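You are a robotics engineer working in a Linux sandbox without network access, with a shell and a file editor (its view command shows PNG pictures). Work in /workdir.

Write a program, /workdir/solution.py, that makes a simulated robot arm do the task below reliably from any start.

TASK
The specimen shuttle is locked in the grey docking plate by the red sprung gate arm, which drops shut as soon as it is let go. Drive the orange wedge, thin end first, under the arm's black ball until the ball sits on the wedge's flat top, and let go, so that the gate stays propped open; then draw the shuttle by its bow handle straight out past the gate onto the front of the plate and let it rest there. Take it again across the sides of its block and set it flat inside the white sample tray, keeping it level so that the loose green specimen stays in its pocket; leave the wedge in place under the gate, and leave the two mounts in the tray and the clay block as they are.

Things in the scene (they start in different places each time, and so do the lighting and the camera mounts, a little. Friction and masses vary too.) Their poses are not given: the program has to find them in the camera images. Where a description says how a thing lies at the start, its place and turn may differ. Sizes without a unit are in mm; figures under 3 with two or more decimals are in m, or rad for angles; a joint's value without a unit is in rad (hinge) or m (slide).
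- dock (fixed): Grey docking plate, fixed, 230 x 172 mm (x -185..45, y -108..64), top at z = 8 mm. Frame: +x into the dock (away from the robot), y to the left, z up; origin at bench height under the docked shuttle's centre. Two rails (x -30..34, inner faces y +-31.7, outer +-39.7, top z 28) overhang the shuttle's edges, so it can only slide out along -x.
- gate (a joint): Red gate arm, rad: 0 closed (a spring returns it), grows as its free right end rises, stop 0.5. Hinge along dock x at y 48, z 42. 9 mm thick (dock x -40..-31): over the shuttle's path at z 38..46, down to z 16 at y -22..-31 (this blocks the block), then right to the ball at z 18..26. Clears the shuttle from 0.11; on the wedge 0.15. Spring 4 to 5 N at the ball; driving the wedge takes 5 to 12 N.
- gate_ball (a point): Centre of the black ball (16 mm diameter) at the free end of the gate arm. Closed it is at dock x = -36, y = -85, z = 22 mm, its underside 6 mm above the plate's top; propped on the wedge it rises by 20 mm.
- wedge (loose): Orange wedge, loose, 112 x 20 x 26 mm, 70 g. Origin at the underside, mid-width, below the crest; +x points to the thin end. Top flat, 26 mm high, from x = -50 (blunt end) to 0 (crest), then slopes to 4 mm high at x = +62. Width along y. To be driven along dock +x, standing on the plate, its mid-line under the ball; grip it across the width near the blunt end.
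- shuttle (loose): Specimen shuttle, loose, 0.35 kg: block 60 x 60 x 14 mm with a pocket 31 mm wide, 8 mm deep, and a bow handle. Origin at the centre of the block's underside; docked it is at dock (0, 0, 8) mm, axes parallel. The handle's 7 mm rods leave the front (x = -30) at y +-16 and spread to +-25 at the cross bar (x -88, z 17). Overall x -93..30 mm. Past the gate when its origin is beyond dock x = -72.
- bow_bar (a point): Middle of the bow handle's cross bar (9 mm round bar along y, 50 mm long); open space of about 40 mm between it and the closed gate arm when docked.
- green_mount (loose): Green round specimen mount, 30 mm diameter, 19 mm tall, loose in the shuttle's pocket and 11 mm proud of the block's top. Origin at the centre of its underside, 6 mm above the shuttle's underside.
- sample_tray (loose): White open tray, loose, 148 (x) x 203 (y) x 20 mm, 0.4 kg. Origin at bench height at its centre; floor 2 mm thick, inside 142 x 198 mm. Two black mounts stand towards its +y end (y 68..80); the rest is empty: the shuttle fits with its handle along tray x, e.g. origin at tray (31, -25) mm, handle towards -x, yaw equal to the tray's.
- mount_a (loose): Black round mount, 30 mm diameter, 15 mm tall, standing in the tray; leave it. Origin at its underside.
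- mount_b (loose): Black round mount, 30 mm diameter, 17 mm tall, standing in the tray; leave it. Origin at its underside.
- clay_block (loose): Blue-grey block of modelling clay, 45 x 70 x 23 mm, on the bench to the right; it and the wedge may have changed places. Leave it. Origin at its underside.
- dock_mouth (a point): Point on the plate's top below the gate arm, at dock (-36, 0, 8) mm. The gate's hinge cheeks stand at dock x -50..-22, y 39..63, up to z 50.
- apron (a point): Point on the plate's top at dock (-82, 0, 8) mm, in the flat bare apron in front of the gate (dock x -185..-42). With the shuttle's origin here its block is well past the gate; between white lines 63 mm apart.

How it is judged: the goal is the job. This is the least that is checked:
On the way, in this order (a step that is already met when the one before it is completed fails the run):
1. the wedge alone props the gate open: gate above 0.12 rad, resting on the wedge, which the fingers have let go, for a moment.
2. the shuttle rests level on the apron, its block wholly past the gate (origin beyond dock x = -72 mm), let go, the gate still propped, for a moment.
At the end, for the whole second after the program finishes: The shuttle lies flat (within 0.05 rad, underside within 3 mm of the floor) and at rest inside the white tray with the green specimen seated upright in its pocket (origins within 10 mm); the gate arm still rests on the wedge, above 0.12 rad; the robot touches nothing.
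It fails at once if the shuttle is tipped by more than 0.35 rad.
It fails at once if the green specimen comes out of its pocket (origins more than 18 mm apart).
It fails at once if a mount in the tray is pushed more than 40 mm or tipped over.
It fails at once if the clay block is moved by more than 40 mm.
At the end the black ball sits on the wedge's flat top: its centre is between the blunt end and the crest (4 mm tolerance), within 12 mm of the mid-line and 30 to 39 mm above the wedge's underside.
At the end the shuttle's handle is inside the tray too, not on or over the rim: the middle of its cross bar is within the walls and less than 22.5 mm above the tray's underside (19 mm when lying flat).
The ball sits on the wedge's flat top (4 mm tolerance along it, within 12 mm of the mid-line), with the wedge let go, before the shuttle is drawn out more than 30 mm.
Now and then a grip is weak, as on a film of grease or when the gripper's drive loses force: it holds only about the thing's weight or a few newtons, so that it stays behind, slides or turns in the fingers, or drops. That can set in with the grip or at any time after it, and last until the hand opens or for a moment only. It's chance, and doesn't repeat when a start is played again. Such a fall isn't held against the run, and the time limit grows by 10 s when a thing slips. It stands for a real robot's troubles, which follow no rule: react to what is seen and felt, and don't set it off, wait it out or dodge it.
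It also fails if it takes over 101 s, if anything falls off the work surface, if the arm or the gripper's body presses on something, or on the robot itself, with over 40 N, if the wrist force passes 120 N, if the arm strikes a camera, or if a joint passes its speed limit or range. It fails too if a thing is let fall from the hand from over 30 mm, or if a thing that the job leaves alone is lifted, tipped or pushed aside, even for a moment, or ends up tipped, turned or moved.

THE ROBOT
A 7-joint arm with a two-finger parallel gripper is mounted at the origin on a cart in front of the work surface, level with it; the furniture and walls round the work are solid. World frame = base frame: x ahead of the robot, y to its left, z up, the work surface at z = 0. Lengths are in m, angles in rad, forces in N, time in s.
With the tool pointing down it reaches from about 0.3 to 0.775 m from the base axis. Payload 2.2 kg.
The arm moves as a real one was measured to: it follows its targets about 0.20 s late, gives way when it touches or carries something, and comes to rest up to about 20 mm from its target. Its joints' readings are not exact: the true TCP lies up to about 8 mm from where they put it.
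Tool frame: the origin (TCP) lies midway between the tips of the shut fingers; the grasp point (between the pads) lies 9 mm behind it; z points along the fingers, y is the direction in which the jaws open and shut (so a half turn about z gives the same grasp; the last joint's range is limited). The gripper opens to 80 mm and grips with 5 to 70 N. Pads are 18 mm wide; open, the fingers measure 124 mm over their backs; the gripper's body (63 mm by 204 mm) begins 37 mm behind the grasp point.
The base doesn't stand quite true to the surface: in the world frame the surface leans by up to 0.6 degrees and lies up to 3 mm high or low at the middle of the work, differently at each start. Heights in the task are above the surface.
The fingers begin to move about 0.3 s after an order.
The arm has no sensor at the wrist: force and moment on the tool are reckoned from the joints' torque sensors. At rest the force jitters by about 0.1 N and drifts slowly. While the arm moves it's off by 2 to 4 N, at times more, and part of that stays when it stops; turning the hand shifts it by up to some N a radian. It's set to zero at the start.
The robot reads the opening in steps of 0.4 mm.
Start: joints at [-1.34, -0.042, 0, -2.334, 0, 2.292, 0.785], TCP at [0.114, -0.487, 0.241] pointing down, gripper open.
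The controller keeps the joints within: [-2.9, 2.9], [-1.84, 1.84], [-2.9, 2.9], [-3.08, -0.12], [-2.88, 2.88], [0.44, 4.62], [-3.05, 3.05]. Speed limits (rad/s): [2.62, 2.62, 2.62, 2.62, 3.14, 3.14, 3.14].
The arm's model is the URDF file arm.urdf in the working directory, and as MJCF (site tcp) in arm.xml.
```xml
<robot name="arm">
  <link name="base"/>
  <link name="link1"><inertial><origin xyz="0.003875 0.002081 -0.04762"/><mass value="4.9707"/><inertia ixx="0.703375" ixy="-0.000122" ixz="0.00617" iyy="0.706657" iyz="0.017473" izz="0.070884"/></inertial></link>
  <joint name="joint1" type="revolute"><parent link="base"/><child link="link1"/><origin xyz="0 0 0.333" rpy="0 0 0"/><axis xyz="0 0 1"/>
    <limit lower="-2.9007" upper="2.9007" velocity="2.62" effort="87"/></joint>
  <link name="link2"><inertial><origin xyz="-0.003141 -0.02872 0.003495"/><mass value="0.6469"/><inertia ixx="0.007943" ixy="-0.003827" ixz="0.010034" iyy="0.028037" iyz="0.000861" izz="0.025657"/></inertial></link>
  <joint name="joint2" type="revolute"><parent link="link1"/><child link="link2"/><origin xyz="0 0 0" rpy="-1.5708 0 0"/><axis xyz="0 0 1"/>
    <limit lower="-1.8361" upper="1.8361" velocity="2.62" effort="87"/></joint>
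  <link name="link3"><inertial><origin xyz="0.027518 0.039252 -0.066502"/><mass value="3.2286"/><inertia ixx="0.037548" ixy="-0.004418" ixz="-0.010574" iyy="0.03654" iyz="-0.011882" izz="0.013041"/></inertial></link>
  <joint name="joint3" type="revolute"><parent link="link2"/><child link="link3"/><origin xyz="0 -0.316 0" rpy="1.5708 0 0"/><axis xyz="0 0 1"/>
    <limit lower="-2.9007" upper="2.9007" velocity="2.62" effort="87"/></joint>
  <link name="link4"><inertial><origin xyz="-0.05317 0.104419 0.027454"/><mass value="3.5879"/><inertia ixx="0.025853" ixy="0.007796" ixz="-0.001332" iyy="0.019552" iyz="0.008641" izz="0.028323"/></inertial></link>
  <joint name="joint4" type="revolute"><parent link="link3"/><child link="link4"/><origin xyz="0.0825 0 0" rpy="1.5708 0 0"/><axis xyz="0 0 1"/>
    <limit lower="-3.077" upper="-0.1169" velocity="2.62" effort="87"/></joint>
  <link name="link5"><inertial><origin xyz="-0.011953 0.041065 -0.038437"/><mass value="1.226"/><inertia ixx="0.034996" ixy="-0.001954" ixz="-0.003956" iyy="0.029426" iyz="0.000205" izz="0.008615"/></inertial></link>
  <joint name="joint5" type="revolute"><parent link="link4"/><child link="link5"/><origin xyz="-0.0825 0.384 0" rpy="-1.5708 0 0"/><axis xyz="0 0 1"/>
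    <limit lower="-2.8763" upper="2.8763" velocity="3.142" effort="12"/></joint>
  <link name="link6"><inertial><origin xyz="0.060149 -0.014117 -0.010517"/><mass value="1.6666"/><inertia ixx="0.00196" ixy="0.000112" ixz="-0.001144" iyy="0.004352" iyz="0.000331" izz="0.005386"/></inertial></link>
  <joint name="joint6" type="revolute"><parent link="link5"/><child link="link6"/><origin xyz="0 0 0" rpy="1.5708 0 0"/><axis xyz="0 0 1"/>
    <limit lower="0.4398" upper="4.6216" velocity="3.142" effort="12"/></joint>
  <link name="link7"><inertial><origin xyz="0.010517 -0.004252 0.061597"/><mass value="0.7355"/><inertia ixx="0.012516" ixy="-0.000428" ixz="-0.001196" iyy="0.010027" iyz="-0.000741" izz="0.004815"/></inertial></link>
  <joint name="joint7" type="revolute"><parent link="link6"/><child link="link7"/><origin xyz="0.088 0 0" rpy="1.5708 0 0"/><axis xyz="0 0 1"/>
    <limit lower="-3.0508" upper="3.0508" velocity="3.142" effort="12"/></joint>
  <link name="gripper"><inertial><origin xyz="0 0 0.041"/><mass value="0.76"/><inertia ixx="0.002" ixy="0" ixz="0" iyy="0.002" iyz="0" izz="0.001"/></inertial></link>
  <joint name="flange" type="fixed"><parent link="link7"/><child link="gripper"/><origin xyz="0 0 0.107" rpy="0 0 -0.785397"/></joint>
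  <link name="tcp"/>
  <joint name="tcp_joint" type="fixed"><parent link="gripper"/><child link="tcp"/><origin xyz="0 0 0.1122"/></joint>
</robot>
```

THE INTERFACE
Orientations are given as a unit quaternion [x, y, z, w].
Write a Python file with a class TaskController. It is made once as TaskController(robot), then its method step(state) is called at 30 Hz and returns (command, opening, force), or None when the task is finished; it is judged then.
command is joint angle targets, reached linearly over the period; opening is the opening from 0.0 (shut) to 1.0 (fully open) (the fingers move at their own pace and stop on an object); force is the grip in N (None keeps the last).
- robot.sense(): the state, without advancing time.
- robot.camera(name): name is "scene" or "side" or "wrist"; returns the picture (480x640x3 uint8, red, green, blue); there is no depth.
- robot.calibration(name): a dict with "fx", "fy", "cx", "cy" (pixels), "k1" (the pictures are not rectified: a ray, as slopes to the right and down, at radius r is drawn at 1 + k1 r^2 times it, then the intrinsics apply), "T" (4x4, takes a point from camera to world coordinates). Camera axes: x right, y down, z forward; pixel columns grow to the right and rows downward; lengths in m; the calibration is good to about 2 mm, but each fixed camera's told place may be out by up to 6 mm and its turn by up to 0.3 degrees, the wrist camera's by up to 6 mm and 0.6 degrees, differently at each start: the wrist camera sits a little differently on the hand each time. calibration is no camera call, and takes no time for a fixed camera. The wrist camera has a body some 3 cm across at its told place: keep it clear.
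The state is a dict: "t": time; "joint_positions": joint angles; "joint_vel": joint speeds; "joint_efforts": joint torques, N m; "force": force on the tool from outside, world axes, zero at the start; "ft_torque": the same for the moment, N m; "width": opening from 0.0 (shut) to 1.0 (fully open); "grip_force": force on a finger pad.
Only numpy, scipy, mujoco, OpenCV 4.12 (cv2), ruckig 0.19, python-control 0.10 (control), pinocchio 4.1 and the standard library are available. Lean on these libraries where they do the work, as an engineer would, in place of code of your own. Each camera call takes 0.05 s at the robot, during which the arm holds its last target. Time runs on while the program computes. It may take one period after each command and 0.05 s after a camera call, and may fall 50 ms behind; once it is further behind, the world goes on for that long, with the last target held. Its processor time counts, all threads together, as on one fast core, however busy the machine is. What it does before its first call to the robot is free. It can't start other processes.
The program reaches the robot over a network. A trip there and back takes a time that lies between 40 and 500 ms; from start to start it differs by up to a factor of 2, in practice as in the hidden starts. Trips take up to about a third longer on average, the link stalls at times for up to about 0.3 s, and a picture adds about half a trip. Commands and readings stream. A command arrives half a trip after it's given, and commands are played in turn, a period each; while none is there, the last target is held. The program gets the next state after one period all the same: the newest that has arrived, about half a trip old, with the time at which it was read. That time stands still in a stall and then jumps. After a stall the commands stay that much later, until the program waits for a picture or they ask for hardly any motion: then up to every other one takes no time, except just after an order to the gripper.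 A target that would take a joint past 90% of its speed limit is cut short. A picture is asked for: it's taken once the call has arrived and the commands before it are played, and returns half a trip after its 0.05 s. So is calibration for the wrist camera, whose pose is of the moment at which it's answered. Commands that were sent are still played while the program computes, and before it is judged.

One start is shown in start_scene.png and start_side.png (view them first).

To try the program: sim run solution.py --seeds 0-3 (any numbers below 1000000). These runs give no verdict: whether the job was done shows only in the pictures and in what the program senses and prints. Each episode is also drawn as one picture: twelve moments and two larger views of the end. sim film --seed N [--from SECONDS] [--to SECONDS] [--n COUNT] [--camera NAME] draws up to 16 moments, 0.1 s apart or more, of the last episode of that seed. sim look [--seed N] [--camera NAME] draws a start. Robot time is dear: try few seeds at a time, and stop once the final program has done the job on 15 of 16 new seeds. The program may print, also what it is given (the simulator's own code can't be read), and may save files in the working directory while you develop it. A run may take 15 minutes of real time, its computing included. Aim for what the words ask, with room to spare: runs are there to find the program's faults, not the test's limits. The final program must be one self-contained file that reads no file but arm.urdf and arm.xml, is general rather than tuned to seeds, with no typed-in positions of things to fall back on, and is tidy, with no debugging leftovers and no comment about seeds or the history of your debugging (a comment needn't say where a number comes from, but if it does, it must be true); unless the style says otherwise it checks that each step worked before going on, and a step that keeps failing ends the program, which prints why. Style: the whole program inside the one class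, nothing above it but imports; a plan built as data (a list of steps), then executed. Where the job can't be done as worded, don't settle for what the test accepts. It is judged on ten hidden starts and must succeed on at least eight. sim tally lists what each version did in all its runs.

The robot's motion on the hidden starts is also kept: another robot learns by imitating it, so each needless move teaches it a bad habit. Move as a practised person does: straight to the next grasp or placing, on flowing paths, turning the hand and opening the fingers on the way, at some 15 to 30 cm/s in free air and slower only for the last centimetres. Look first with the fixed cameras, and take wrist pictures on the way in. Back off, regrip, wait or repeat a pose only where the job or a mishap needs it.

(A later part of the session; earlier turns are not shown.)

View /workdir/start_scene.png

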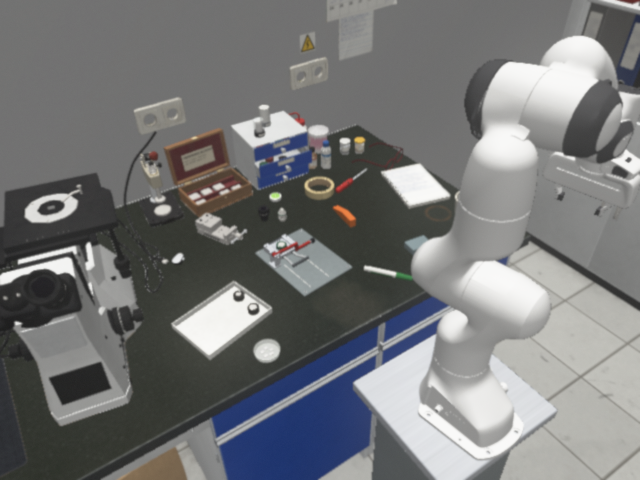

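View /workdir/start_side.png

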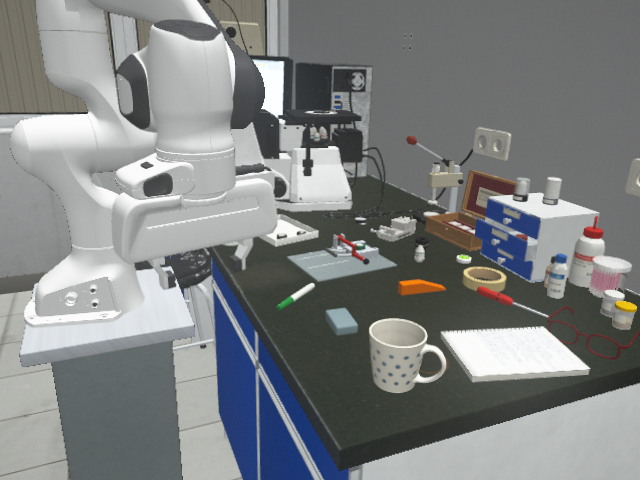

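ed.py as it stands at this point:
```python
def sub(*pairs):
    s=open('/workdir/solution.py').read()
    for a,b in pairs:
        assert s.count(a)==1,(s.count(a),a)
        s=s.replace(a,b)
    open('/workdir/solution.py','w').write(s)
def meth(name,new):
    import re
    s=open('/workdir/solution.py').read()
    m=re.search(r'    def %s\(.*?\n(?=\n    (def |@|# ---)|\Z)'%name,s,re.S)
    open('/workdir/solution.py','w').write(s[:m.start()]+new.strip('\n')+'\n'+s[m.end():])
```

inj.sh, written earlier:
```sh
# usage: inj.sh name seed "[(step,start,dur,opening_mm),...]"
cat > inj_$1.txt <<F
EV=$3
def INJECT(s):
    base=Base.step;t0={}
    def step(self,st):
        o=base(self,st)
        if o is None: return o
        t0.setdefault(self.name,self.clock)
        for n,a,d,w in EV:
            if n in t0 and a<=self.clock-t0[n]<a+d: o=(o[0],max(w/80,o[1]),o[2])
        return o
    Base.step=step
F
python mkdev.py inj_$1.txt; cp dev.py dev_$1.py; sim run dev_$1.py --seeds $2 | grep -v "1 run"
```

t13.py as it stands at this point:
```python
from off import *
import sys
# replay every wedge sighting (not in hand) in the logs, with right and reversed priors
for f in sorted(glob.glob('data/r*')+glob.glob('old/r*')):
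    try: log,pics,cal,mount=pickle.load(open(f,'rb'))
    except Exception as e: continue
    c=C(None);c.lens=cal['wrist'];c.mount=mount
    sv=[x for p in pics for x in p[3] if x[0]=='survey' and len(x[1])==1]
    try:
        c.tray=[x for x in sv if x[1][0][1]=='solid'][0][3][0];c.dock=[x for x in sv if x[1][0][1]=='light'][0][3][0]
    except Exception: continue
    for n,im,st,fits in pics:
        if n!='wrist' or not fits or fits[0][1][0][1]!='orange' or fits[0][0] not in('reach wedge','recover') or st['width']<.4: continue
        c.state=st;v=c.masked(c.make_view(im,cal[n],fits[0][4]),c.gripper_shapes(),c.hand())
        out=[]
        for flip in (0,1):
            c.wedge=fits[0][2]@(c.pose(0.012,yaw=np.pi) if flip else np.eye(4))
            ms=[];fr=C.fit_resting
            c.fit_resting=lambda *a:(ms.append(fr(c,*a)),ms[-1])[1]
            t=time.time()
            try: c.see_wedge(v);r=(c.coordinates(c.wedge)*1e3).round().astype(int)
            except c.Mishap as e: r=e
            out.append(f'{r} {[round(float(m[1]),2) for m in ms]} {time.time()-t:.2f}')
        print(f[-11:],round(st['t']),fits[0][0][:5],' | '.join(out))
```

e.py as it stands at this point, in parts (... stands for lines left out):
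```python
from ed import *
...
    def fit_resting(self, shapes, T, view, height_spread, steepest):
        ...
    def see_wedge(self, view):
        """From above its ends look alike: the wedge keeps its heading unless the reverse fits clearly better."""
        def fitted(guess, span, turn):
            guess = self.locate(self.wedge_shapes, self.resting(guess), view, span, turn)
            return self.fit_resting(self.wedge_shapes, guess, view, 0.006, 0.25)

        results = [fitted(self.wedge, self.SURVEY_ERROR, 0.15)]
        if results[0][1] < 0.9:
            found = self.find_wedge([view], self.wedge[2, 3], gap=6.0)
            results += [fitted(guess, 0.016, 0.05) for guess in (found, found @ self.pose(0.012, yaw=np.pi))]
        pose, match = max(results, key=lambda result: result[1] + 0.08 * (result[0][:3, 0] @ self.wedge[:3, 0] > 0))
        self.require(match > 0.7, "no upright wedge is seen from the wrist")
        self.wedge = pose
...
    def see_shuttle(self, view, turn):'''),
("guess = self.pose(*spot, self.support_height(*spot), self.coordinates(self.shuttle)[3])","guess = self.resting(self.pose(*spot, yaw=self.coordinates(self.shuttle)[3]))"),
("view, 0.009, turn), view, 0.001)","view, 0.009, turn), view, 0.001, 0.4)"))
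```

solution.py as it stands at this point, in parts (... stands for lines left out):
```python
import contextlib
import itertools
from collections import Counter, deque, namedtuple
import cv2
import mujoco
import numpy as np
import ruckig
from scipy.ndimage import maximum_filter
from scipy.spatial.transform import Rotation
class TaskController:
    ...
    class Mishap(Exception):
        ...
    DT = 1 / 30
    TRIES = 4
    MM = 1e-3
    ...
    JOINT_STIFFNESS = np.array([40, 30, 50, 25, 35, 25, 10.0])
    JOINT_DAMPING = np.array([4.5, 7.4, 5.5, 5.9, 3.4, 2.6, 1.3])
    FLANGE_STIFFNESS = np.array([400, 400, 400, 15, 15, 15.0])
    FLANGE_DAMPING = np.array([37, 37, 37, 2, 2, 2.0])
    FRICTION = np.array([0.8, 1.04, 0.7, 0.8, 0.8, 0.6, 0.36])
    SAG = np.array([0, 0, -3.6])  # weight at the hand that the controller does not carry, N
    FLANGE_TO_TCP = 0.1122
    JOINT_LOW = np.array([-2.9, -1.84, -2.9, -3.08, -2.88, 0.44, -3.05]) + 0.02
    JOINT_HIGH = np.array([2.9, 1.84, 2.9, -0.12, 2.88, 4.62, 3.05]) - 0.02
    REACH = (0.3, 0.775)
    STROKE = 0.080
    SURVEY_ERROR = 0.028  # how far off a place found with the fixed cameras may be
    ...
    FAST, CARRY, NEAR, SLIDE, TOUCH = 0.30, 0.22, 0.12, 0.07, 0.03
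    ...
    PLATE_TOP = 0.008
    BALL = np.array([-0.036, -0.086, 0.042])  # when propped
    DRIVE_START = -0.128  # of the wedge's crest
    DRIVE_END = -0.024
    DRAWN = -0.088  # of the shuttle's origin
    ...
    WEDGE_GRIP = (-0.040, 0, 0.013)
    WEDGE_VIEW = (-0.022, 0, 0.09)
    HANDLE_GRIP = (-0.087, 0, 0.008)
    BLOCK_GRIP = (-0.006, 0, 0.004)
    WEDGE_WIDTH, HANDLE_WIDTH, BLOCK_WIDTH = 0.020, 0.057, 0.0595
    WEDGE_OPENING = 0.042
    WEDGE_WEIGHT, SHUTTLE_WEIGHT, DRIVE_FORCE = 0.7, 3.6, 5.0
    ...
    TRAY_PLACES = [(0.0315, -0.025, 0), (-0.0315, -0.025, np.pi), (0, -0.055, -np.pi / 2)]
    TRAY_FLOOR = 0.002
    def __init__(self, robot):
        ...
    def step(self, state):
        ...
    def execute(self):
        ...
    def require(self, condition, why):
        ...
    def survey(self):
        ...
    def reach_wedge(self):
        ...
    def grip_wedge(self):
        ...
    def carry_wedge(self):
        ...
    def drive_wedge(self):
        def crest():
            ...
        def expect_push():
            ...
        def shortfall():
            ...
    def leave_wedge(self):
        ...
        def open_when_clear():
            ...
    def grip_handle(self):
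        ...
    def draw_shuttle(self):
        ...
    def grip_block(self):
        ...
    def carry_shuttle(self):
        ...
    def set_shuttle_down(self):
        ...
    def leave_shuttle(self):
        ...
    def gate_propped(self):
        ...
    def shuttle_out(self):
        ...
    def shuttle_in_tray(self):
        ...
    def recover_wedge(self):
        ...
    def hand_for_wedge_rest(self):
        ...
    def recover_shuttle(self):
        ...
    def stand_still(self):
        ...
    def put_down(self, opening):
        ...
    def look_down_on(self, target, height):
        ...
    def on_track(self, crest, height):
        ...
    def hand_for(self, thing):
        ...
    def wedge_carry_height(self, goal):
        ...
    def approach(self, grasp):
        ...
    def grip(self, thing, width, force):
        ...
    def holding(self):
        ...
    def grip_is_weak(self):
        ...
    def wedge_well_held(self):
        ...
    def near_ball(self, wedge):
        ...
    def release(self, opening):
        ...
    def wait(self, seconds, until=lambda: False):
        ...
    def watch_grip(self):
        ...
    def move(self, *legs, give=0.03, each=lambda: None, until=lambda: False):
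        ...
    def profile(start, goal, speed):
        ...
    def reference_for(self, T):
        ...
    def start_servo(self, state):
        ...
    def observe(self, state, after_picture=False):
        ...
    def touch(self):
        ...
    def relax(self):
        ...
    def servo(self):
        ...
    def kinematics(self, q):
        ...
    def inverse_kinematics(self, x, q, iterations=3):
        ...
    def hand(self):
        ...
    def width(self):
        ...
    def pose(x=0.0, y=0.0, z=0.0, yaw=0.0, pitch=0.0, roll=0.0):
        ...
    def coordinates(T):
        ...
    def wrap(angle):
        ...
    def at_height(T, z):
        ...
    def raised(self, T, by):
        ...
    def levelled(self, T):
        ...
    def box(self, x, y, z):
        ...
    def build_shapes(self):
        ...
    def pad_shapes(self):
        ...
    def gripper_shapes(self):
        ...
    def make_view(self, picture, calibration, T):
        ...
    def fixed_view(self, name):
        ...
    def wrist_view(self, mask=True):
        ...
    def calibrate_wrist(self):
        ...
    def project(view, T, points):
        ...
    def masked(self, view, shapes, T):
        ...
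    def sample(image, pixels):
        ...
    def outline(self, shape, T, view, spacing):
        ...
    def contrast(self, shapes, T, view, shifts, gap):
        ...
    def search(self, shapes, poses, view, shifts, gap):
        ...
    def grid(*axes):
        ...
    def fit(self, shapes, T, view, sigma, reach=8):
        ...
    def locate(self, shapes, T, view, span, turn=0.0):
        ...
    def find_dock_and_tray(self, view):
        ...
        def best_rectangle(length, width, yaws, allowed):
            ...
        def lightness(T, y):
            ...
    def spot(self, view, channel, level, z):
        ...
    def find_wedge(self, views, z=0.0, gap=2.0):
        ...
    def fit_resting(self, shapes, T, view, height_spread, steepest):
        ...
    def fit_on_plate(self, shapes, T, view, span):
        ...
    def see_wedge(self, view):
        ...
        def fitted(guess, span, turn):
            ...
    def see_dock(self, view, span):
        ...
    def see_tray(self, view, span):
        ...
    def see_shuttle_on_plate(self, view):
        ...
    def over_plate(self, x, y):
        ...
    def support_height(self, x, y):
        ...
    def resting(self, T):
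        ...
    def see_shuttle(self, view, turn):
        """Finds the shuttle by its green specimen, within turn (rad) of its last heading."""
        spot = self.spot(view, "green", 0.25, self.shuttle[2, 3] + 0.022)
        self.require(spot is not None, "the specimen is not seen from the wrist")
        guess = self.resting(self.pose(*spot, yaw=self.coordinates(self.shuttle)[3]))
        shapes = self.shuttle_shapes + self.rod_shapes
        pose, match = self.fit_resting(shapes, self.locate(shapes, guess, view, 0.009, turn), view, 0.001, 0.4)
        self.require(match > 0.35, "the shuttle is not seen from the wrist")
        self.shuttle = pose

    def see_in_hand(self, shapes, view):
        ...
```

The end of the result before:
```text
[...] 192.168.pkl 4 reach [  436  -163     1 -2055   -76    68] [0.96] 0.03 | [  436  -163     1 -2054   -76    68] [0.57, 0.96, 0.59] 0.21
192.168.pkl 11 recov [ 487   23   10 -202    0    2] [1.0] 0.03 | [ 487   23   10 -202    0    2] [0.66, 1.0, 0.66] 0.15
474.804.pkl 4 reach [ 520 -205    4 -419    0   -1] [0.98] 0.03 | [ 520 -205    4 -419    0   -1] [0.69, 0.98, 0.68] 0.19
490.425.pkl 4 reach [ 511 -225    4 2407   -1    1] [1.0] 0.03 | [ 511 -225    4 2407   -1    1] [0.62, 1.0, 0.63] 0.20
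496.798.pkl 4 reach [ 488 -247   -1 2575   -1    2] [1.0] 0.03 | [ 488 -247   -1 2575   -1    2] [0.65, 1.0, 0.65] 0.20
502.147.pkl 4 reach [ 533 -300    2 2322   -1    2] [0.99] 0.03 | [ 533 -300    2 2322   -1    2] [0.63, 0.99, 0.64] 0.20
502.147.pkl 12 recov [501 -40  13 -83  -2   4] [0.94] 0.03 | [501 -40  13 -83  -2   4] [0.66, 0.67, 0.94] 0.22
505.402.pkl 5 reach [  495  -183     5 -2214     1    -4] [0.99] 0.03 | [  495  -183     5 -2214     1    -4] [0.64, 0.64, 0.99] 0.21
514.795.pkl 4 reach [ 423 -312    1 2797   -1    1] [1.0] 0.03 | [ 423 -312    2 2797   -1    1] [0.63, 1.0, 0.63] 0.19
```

```bash
cd /workdir && python show.py data/r1799222192.168.pkl | head -20
```

View /workdir/m.png

```text
data/r1799222192.168.pkl 0.20500000000000004
0.8 survey 4 light [  118.3369  -485.3385   242.856  -1339.94       7.7213     1.8247] 0.92
0.8 survey 1 solid [471.3795 373.0112   1.4509   7.2579  -0.0001   0.    ] 1.0
0.8 survey 1 light [ 626.3707   95.4208    1.3708 -116.6459    0.0001    0.0002] 0.95
0.8 survey 1 orange [  419.5782  -157.3222    -0.0006 -2051.4832    -0.         0.    ] 0.96
0.8 survey 1 orange [  427.1518  -168.0829    -0.0012 -2041.2243     0.        -0.    ] 1.0
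3.6 reach wedge 1 orange [  435.6255  -162.7238    -0.256  -2026.6925    -0.3423     2.99  ] 0.78
3.6 reach wedge 1 orange [  436.3275  -163.2176     1.1472 -2052.6322   -66.116     65.91  ] 0.96
3.6 reach wedge 1 orange [  436.3236  -163.2186     1.3708 -2054.784    -76.6941    67.9848] 0.96
11.0 recover 1 orange [ 487.3815   23.3234    9.7198 -202.0372   -0.4753    1.6623] 1.0
11.0 recover 1 orange [ 487.291    23.4229    9.4433 -206.0005  -40.974     5.669 ] 0.99
11.0 recover 1 orange [ 487.2684   23.4221    9.3992 -206.5288  -47.0024    4.7134] 0.99
14.2 carry wedge 1 orange [ 486.7596   24.8342   24.9504 -100.1024   -0.4816    4.4816] 1.0
14.2 carry wedge 5 light [ 636.5426   97.4002    1.0337 -102.5895   -4.3595    3.6569] 0.99
14.2 carry wedge 5 light [ 636.5413   97.406     1.021  -102.549    -4.2884    3.6173] 0.99
18.7 leave wedge 5 light [ 636.2621   94.6227    0.5059 -108.1812   -7.9593    4.1796] 0.83
18.7 leave wedge 5 light [ 636.2072   94.6242    0.4509 -108.2927   -7.4404    4.3185] 0.83
18.7 leave wedge 1 orange [ 607.7778   12.9699    7.8158 -113.2733   -7.8701    3.8418] 0.79
18.7 leave wedge 2 light [ 636.4889   94.4984    9.0364 -106.9348   -6.2782    4.1091] 0.92
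22.7 draw shuttle 2 green [547.2623 106.0936   9.3582 -93.1968  -6.8846   6.888 ] 0.96
```

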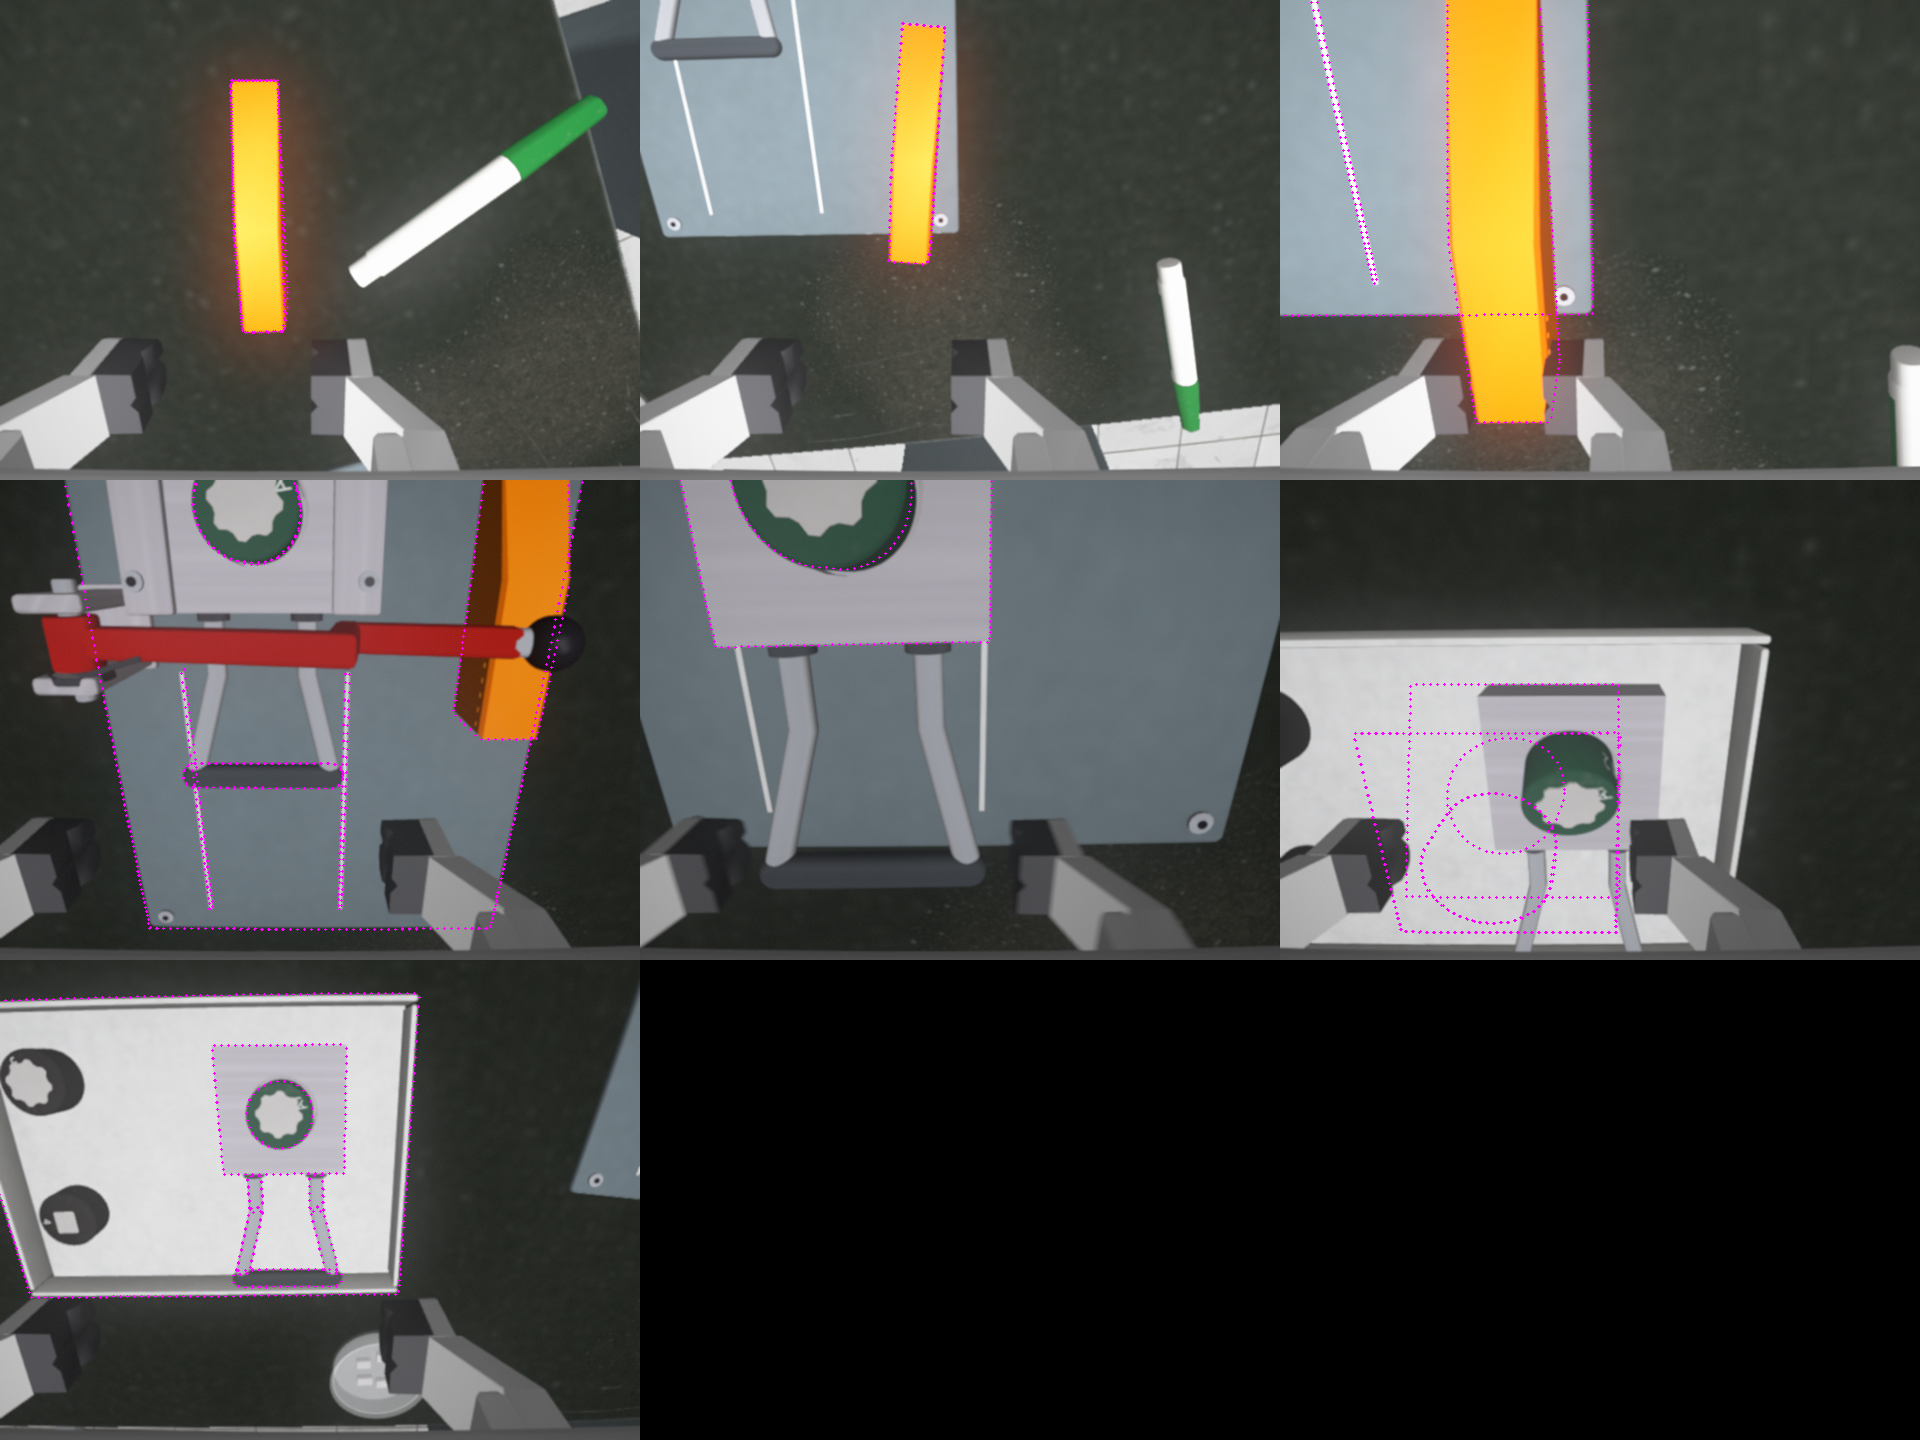

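```bash
cd /workdir && cat > e.py <<'E'
from ed import *
meth('fit_resting','''
    def fit_level(self, shapes, T, view, height_spread):
        return self.fit(shapes, T, view, (0.01, 0.01, height_spread, 0.1, 0.006, 0.006), 12)

    def fit_leaning(self, shapes, T, view):
        """Fits a thing that may rest partly on something else."""
        for reach in (16, 8):
            T, match = self.fit(shapes, T, view, (0.01, 0.01, 0.008, 0.1, 0.15, 0.15), reach)
        return T, match
''')
sub(("return self.fit_resting(self.wedge_shapes, guess, view, 0.006, 0.25)","return self.fit_level(self.wedge_shapes, guess, view, 0.006)"),
('''        self.require(match > 0.7, "no upright''','''        if match < 0.7:
            pose, match = self.fit_leaning(self.wedge_shapes, pose, view)
        self.require(match >= 0.7 and pose[2, 2] > np.cos(0.3), "no upright'''),
('''        pose, match = self.fit_resting(shapes, self.locate(shapes, guess, view, 0.009, turn), view, 0.001, 0.4)
''','''        guess = self.locate(shapes, guess, view, 0.009, turn)
        level, leaning = self.fit_level(shapes, guess, view, 0.001), self.fit_leaning(shapes, guess, view)
        pose, match = leaning if leaning[1] > level[1] + 0.15 else level
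'''))
E
python e.py; sed -i 's/fit_resting/fit_level/g' t13.py; python t13.py | cut -c1-90 | awk 'NR>7&&NR<23'
(bash inj.sh b 14 "[('drive wedge',0.9,1.6,20.5),('carry shuttle',0.9,0.3,63)]")
(bash inj.sh a 16 "[('draw shuttle',0.2,2.0,59),('carry shuttle',0.0,1.0,61)]")
```

```text
057.410.pkl 4 reach [ 613 -256    5 -155    0   -5] [0.97] 0.01 | [ 613 -256    5 -155    
057.410.pkl 11 recov no upright wedge is seen from the wrist [0.56, 0.55, 0.53] 0.10 | no 
057.410.pkl 13 recov no upright wedge is seen from the wrist [0.48, 0.33, 0.34] 0.11 | no 
057.410.pkl 15 recov no upright wedge is seen from the wrist [0.52, 0.51, 0.32] 0.10 | no 
057.410.pkl 17 recov no upright wedge is seen from the wrist [0.53, 0.51, 0.53] 0.11 | no 
057.410.pkl 19 recov no upright wedge is seen from the wrist [0.54, 0.28, 0.54] 0.10 | no 
057.410.pkl 21 recov no upright wedge is seen from the wrist [0.54, 0.51, 0.54] 0.11 | no 
155.771.pkl 4 reach [ 378 -365    5 1804    0   -2] [0.99] 0.01 | [ 378 -365    5 1804    
155.771.pkl 17 recov [ 531 -235   12   76   -1   -1] [0.97] 0.01 | [ 531 -235   12   76   
155.771.pkl 30 recov [  489  -237    13 -2972     1     2] [0.75, 0.99, 0.75] 0.10 | [  48
155.771.pkl 41 recov [  506  -240    12 -3039     2     0] [0.62, 0.99, 0.69] 0.10 | [  50
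155.771.pkl 49 recov [  502  -239    12 -3048     1     2] [0.72, 0.99, 0.72] 0.10 | [  50
155.771.pkl 54 recov [  504  -241     8 -3045     0     4] [0.86, 0.61, 0.85] 0.11 | [  50
192.168.pkl 4 reach [  436  -163     0 -2027     0     3] [0.78, 0.78, 0.59] 0.11 | [  436
192.168.pkl 11 recov [ 487   23   10 -202    0    2] [1.0] 0.01 | [ 487   23   10 -202    
seed 14: ran (38.34 s, 0.74 s of it while the program computed)
  peaks (forces smoothed over 0.04 s; joint_speed as a share of its limit): {'wrist_N': 6.79, 'joint_speed': 0.52}
  printed:
    14.2 s, leave wedge: the ball is not on the wedge's flat top
    31.1 s, carry shuttle: it slipped out of the fingers
    34.3 s, carry shuttle: the shuttle is not seen from the wrist
    35.5 s, carry shuttle: the shuttle is not seen from the wrist
    36.8 s, carry shuttle: the shuttle is not seen from the wrist
    Giving up: 'carry shuttle' failed 4 times.
    data/r1799222416.640.pkl survey@0.0 reach wedge@1.6 grip wedge@4.4 carry wedge@6.4 drive wedge@9.5 leave wedge@11.9 recover@14.2 grip wedge@16.6 carry wedge@19.0 drive wedge@19.0 leave wedge@20.5 grip handle@22.8 draw shuttle@24.6 grip block@27.2 carry shuttle@29.0 recover@31.1 recover@34.3 recover@35.5
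    ball in wedge [-16.9  -1.7  33.9] shuttle vs place [  15.1 -198.7   -3.   556.     0.     0. ]
    weak (30.5, 'carry shuttle', 0.0) (30.8, 'carry shuttle', 0.0)
    max err dict_values([0.0, 1.1, 2.6, 3.2, 6.1, 7.4, 7.8, 2.0, 2.1, 1.6, 8.4])
seed 14 drawn, picture: /workdir/pics/film_35_14.png
seed 16: ran (33.71 s, 0.68 s of it while the program computed)
  peaks (forces smoothed over 0.04 s; joint_speed as a share of its limit): {'wrist_N': 35.38, 'joint_speed': 0.46}
  printed:
    19.4 s, grip block: the fingers closed to 50.5 mm
    24.2 s, grip block: the fingers closed to 53.2 mm
    28.6 s, grip block: the fingers closed to 53.6 mm
    32.2 s, grip block: the fingers are blocked
    Giving up: 'grip block' failed 4 times.
    data/r1799222445.197.pkl survey@0.0 reach wedge@1.2 grip wedge@4.1 carry wedge@6.0 drive wedge@8.6 leave wedge@11.0 grip handle@13.2 draw shuttle@14.9 grip block@17.4 recover@19.4 grip block@21.7 recover@24.2 grip block@26.3 recover@28.6 grip block@30.7
    max err dict_values([0.0, 2.3, 1.3, 3.3, 2.4, 3.2, 1.1, 2.8, 37.3, 36.9])
seed 16 drawn, picture: /workdir/pics/film_36_16.png
```

```bash
cd /workdir && python show.py data/r1799222416.640.pkl | tail -22; cp m.png m2.png; cp d.png d3.png; python show.py data/r1799222445.197.pkl | tail -22
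```

View /workdir/m2.png

View /workdir/m.png

```text
9.5 carry wedge 5 light [ 614.8295 -138.7556    4.6181   91.9576  -19.8847  -13.9981] 0.98
14.2 leave wedge 5 light [ 614.9331 -139.8889    3.0621   90.3422   -5.9554  -20.0374] 0.87
14.2 leave wedge 5 light [ 614.9321 -139.889     3.0586   90.3325   -5.8969  -19.9696] 0.87
14.2 leave wedge 1 orange [ 598.1166 -232.7733   12.6363  101.6211   -5.6247  -20.0394] 0.08
16.6 recover 1 orange [ 558.7464 -232.8425    7.5579   63.8655    0.2196    1.013 ] 0.61
16.6 recover 1 orange [  525.4996  -235.3502    12.6355 -3085.4951    -0.0001    -0.0003] 0.79
16.6 recover 1 orange [  524.3706  -235.2396    11.1289 -3078.9512    -0.5289    -1.0352] 0.75
16.6 recover 1 orange [ 530.8792 -234.7792   11.1399   74.309    -0.3073    0.1616] 0.97
22.8 leave wedge 5 light [ 614.9181 -139.9432    3.2141   88.9194  -12.4829  -16.6981] 0.83
22.8 leave wedge 5 light [ 614.9201 -139.9392    3.215    88.9493  -12.454   -16.7459] 0.83
22.8 leave wedge 1 orange [ 603.1744 -224.9551   12.4844  121.152   -12.0504  -17.2746] 0.79
22.8 leave wedge 2 light [ 615.1181 -139.5194   11.7873   89.488   -11.2622  -16.8378] 0.93
27.2 draw shuttle 2 green [ 525.3602 -146.6697   11.6305   97.2525  -12.4565  -13.9531] 0.99
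34.3 recover 7 light [454.1093 -19.1245   2.9711 -45.0695  -0.5903   0.3648] 0.19
34.3 recover 7 light [449.3949 -20.8167  -5.1497  16.7193 -21.9655  53.1715] 0.27
34.3 recover 7 light [445.8723 -20.6952 -10.4787  29.6463  19.0519  29.9736] 0.27
35.5 recover 7 light [454.0657 -19.6214   2.9807 -44.9251  -0.7907   0.3057] 0.17
35.5 recover 7 light [448.731  -21.4715  -5.9237  12.5933 -11.9919  53.5983] 0.27
35.5 recover 7 light [444.1114 -22.6758 -12.8727  36.5519  41.6373  17.3373] 0.26
36.8 recover 7 light [453.8285 -19.8423   2.9172 -24.8385  -0.9191   0.4777] 0.15
36.8 recover 7 light [448.3561 -21.2643  -6.9155  18.3835  -9.4053  49.1724] 0.24
36.8 recover 7 light [443.0058 -22.2118 -14.5464  54.2246  63.0891 -28.6502] 0.27
0.9 survey 1 orange [  593.8078  -205.8063     0.0005 -1796.5233     0.        -0.    ] 0.83
4.1 reach wedge 1 orange [  589.4522  -219.8092     8.2874 -1804.6249    -0.7939     3.0811] 0.92
8.6 carry wedge 1 orange [521.377   15.8151  30.9334 -44.1051  -2.0364   3.1735] 0.99
8.6 carry wedge 5 light [661.4748  91.3392   6.696  -30.8182 -14.2378  -8.4474] 0.94
8.6 carry wedge 5 light [661.4731  91.3474   6.6692 -30.7517 -14.0916  -8.5921] 0.94
13.2 leave wedge 5 light [660.9181  89.3531   5.1774 -32.5004 -11.2214 -10.5335] 0.83
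13.2 leave wedge 5 light [660.8971  89.3227   5.1192 -32.9979  -9.9451  -9.021 ] 0.82
13.2 leave wedge 1 orange [638.3702   5.4376  13.4781 -48.3721 -10.6871  -9.5522] 0.79
13.2 leave wedge 2 light [661.0665  89.4726  13.7048 -30.5058  -9.3727  -9.2598] 0.93
17.4 draw shuttle 2 green [570.1481  96.2143  12.3901 -21.4311  -9.8034  -8.8175] 0.47
21.7 recover 7 light [633.6885  91.0479  13.2504 -50.8295  -0.0813  -0.0575] 0.66
21.7 recover 7 light [ 635.1328   89.654    29.5623  -65.2021 -190.2356   23.5694] 0.61
21.7 recover 7 light [ 635.2735   89.5091   33.8257  -63.9273 -229.486    19.766 ] 0.59
21.7 recover 2 light [633.5851  91.0749  12.9719 -45.7836  -9.8326  -9.0174] 0.78
26.3 recover 7 light [633.9261  89.4531  12.9774 -57.4087  -3.6629  -0.363 ] 0.6
26.3 recover 7 light [634.1647  89.2119  14.2635 -56.8576 -21.6323  -7.4006] 0.62
26.3 recover 7 light [634.2203  89.1144  14.5007 -53.8632 -24.1075 -10.9585] 0.66
26.3 recover 2 light [633.6798  89.3312  12.8376 -50.3306 -10.257   -9.0435] 0.79
30.7 recover 7 light [633.8944  89.3756  12.9149 -57.0313  -3.6366  -0.037 ] 0.6
30.7 recover 7 light [634.1634  89.1347  14.1982 -56.4171 -20.6711  -6.7759] 0.61
30.7 recover 7 light [634.2149  89.0001  14.4281 -53.7055 -23.3157 -11.1372] 0.68
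30.7 recover 2 light [633.6586  89.2657  12.8147 -50.8204 -10.2855  -8.9435] 0.79
```

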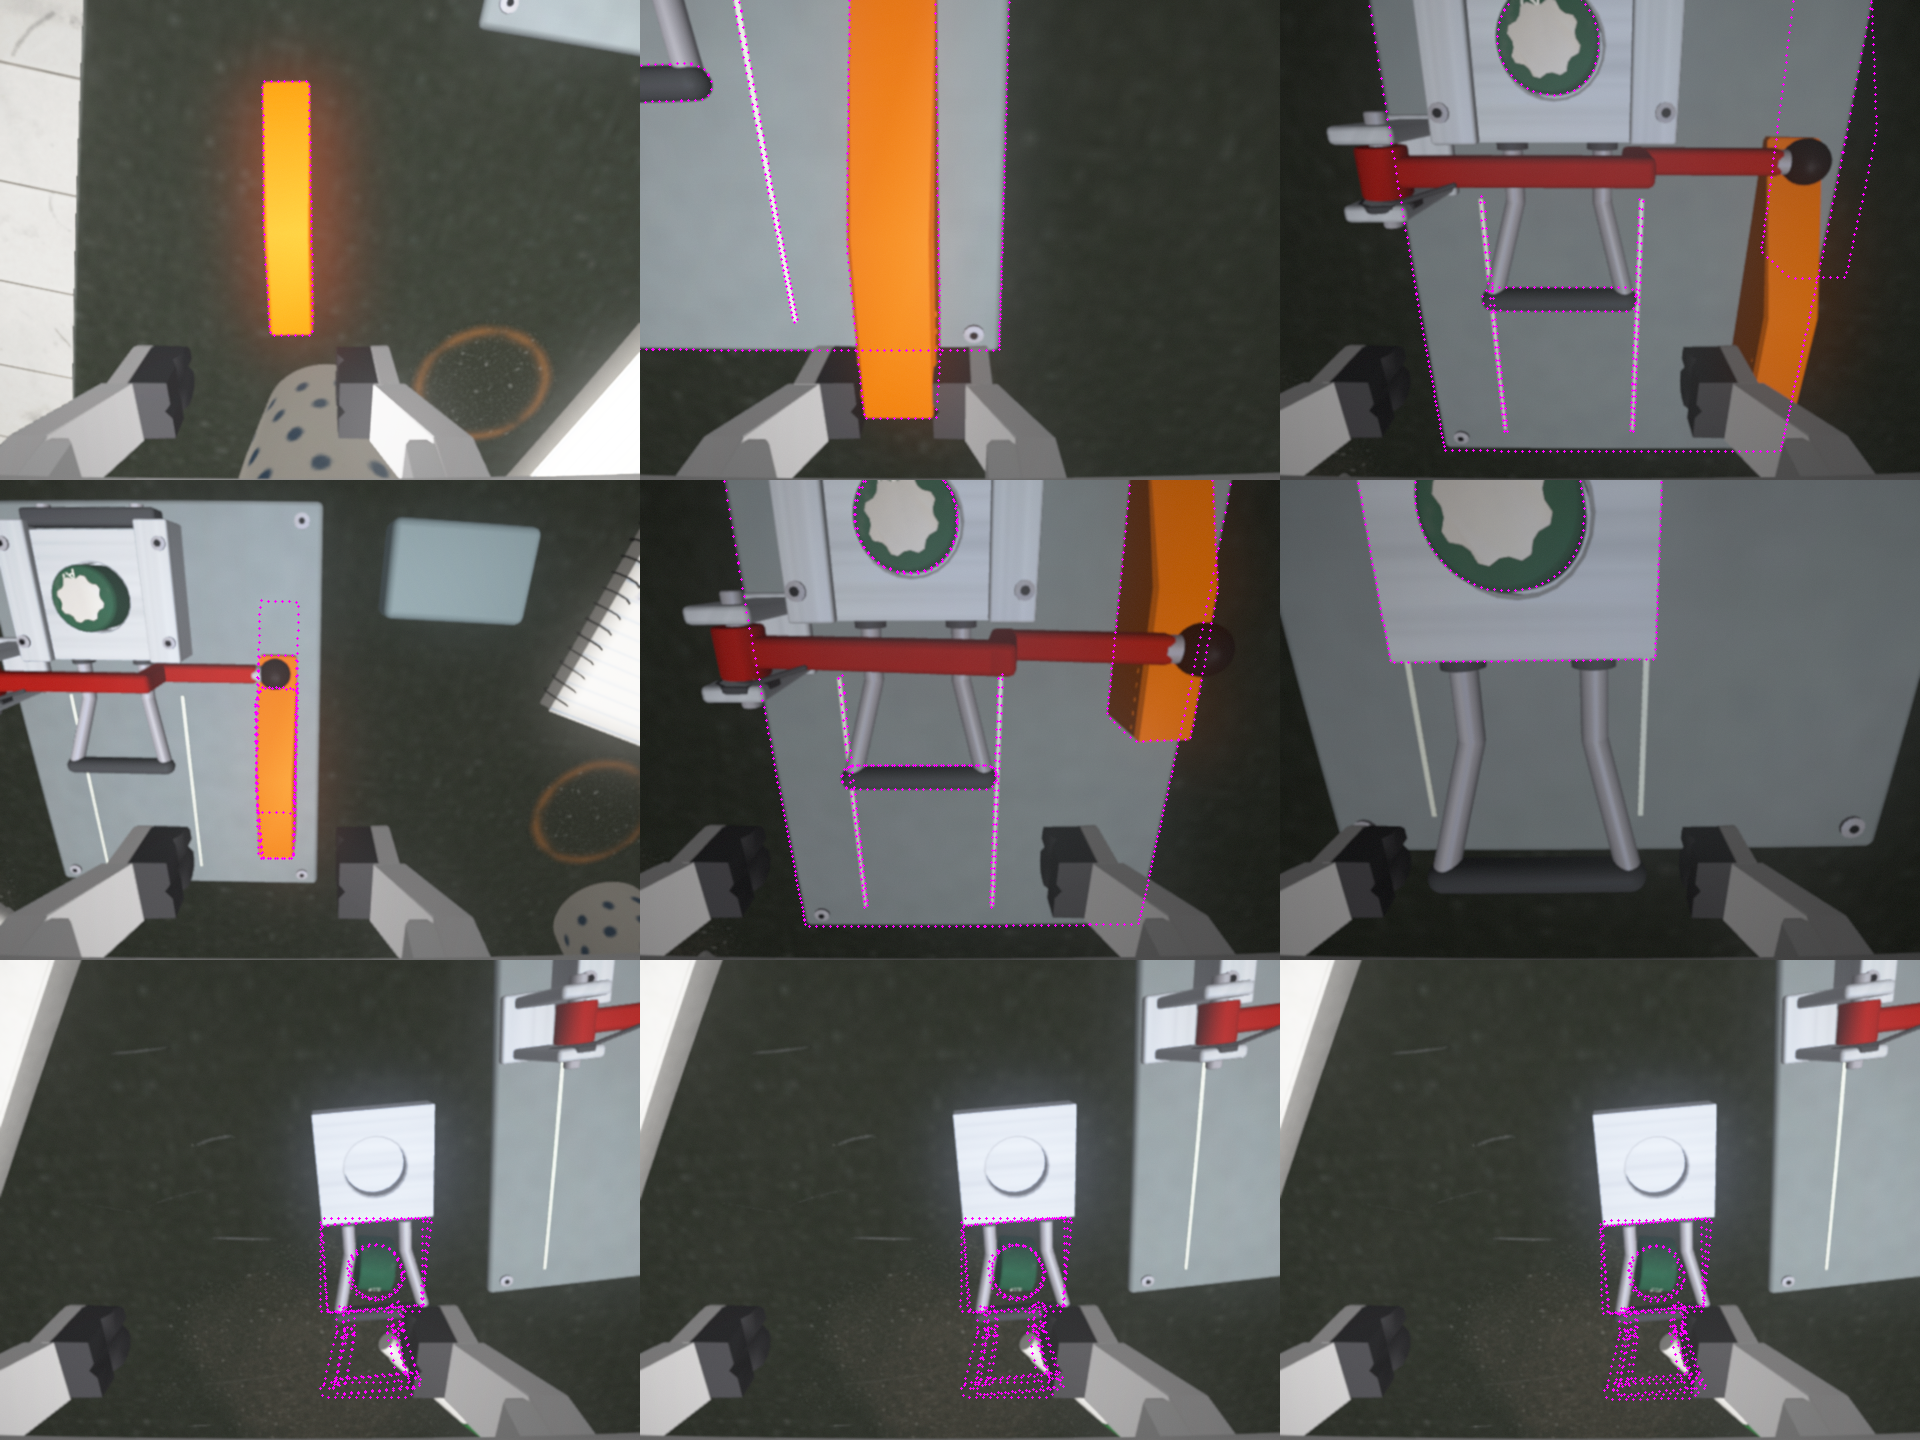

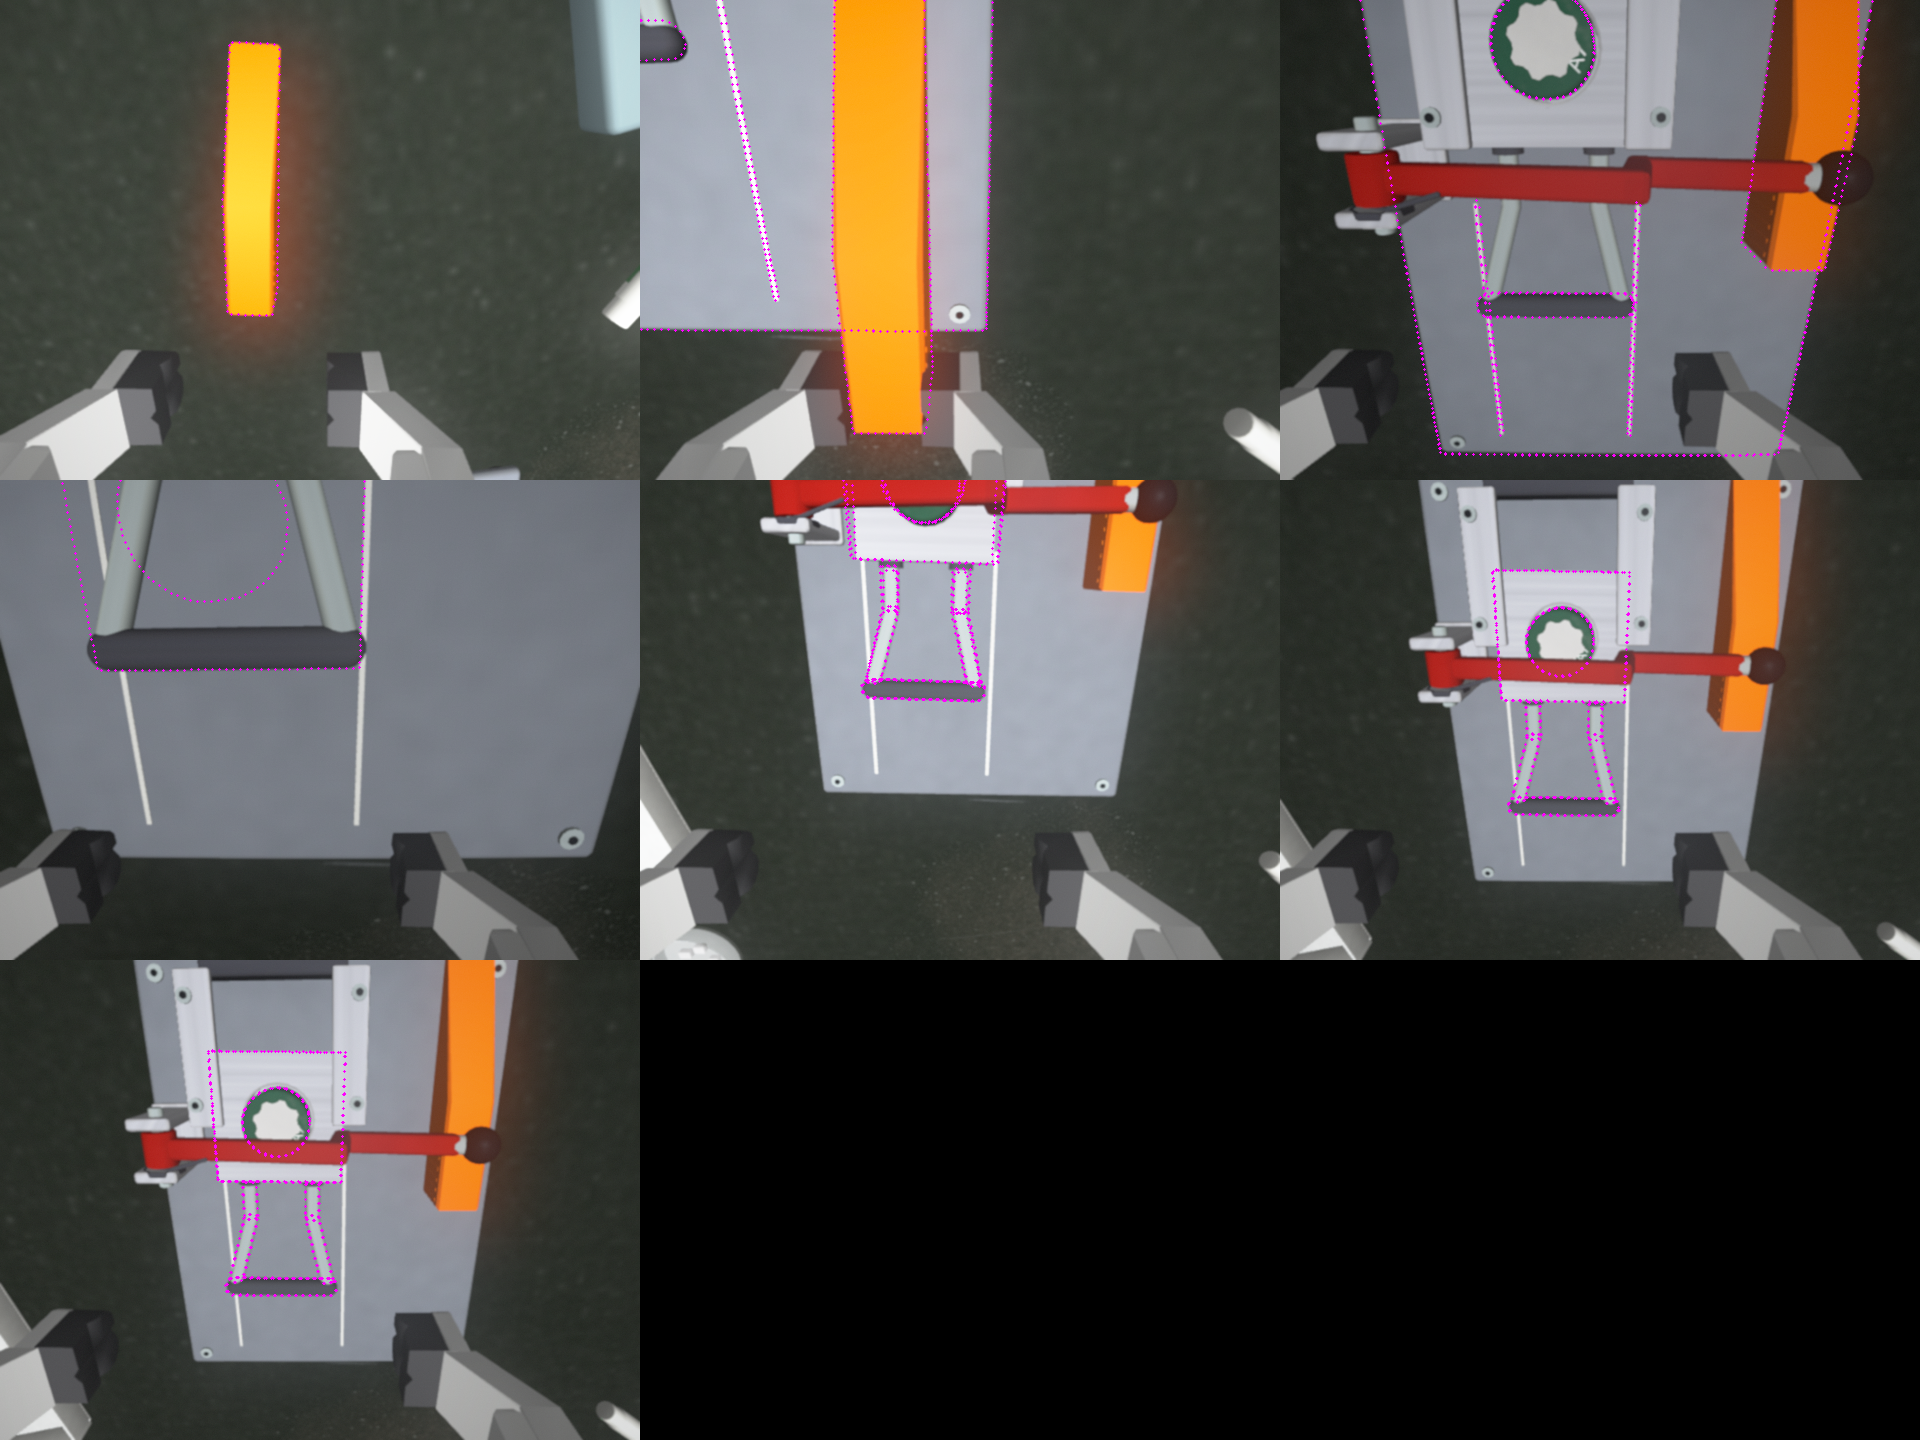

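```bash
cd /workdir && sim film --seed 14 --from 30.0 --to 31.2 --n 12 --camera wrist
```

```text
picture: /workdir/pics/part_0_14.png
```

View /workdir/pics/part_0_14.png

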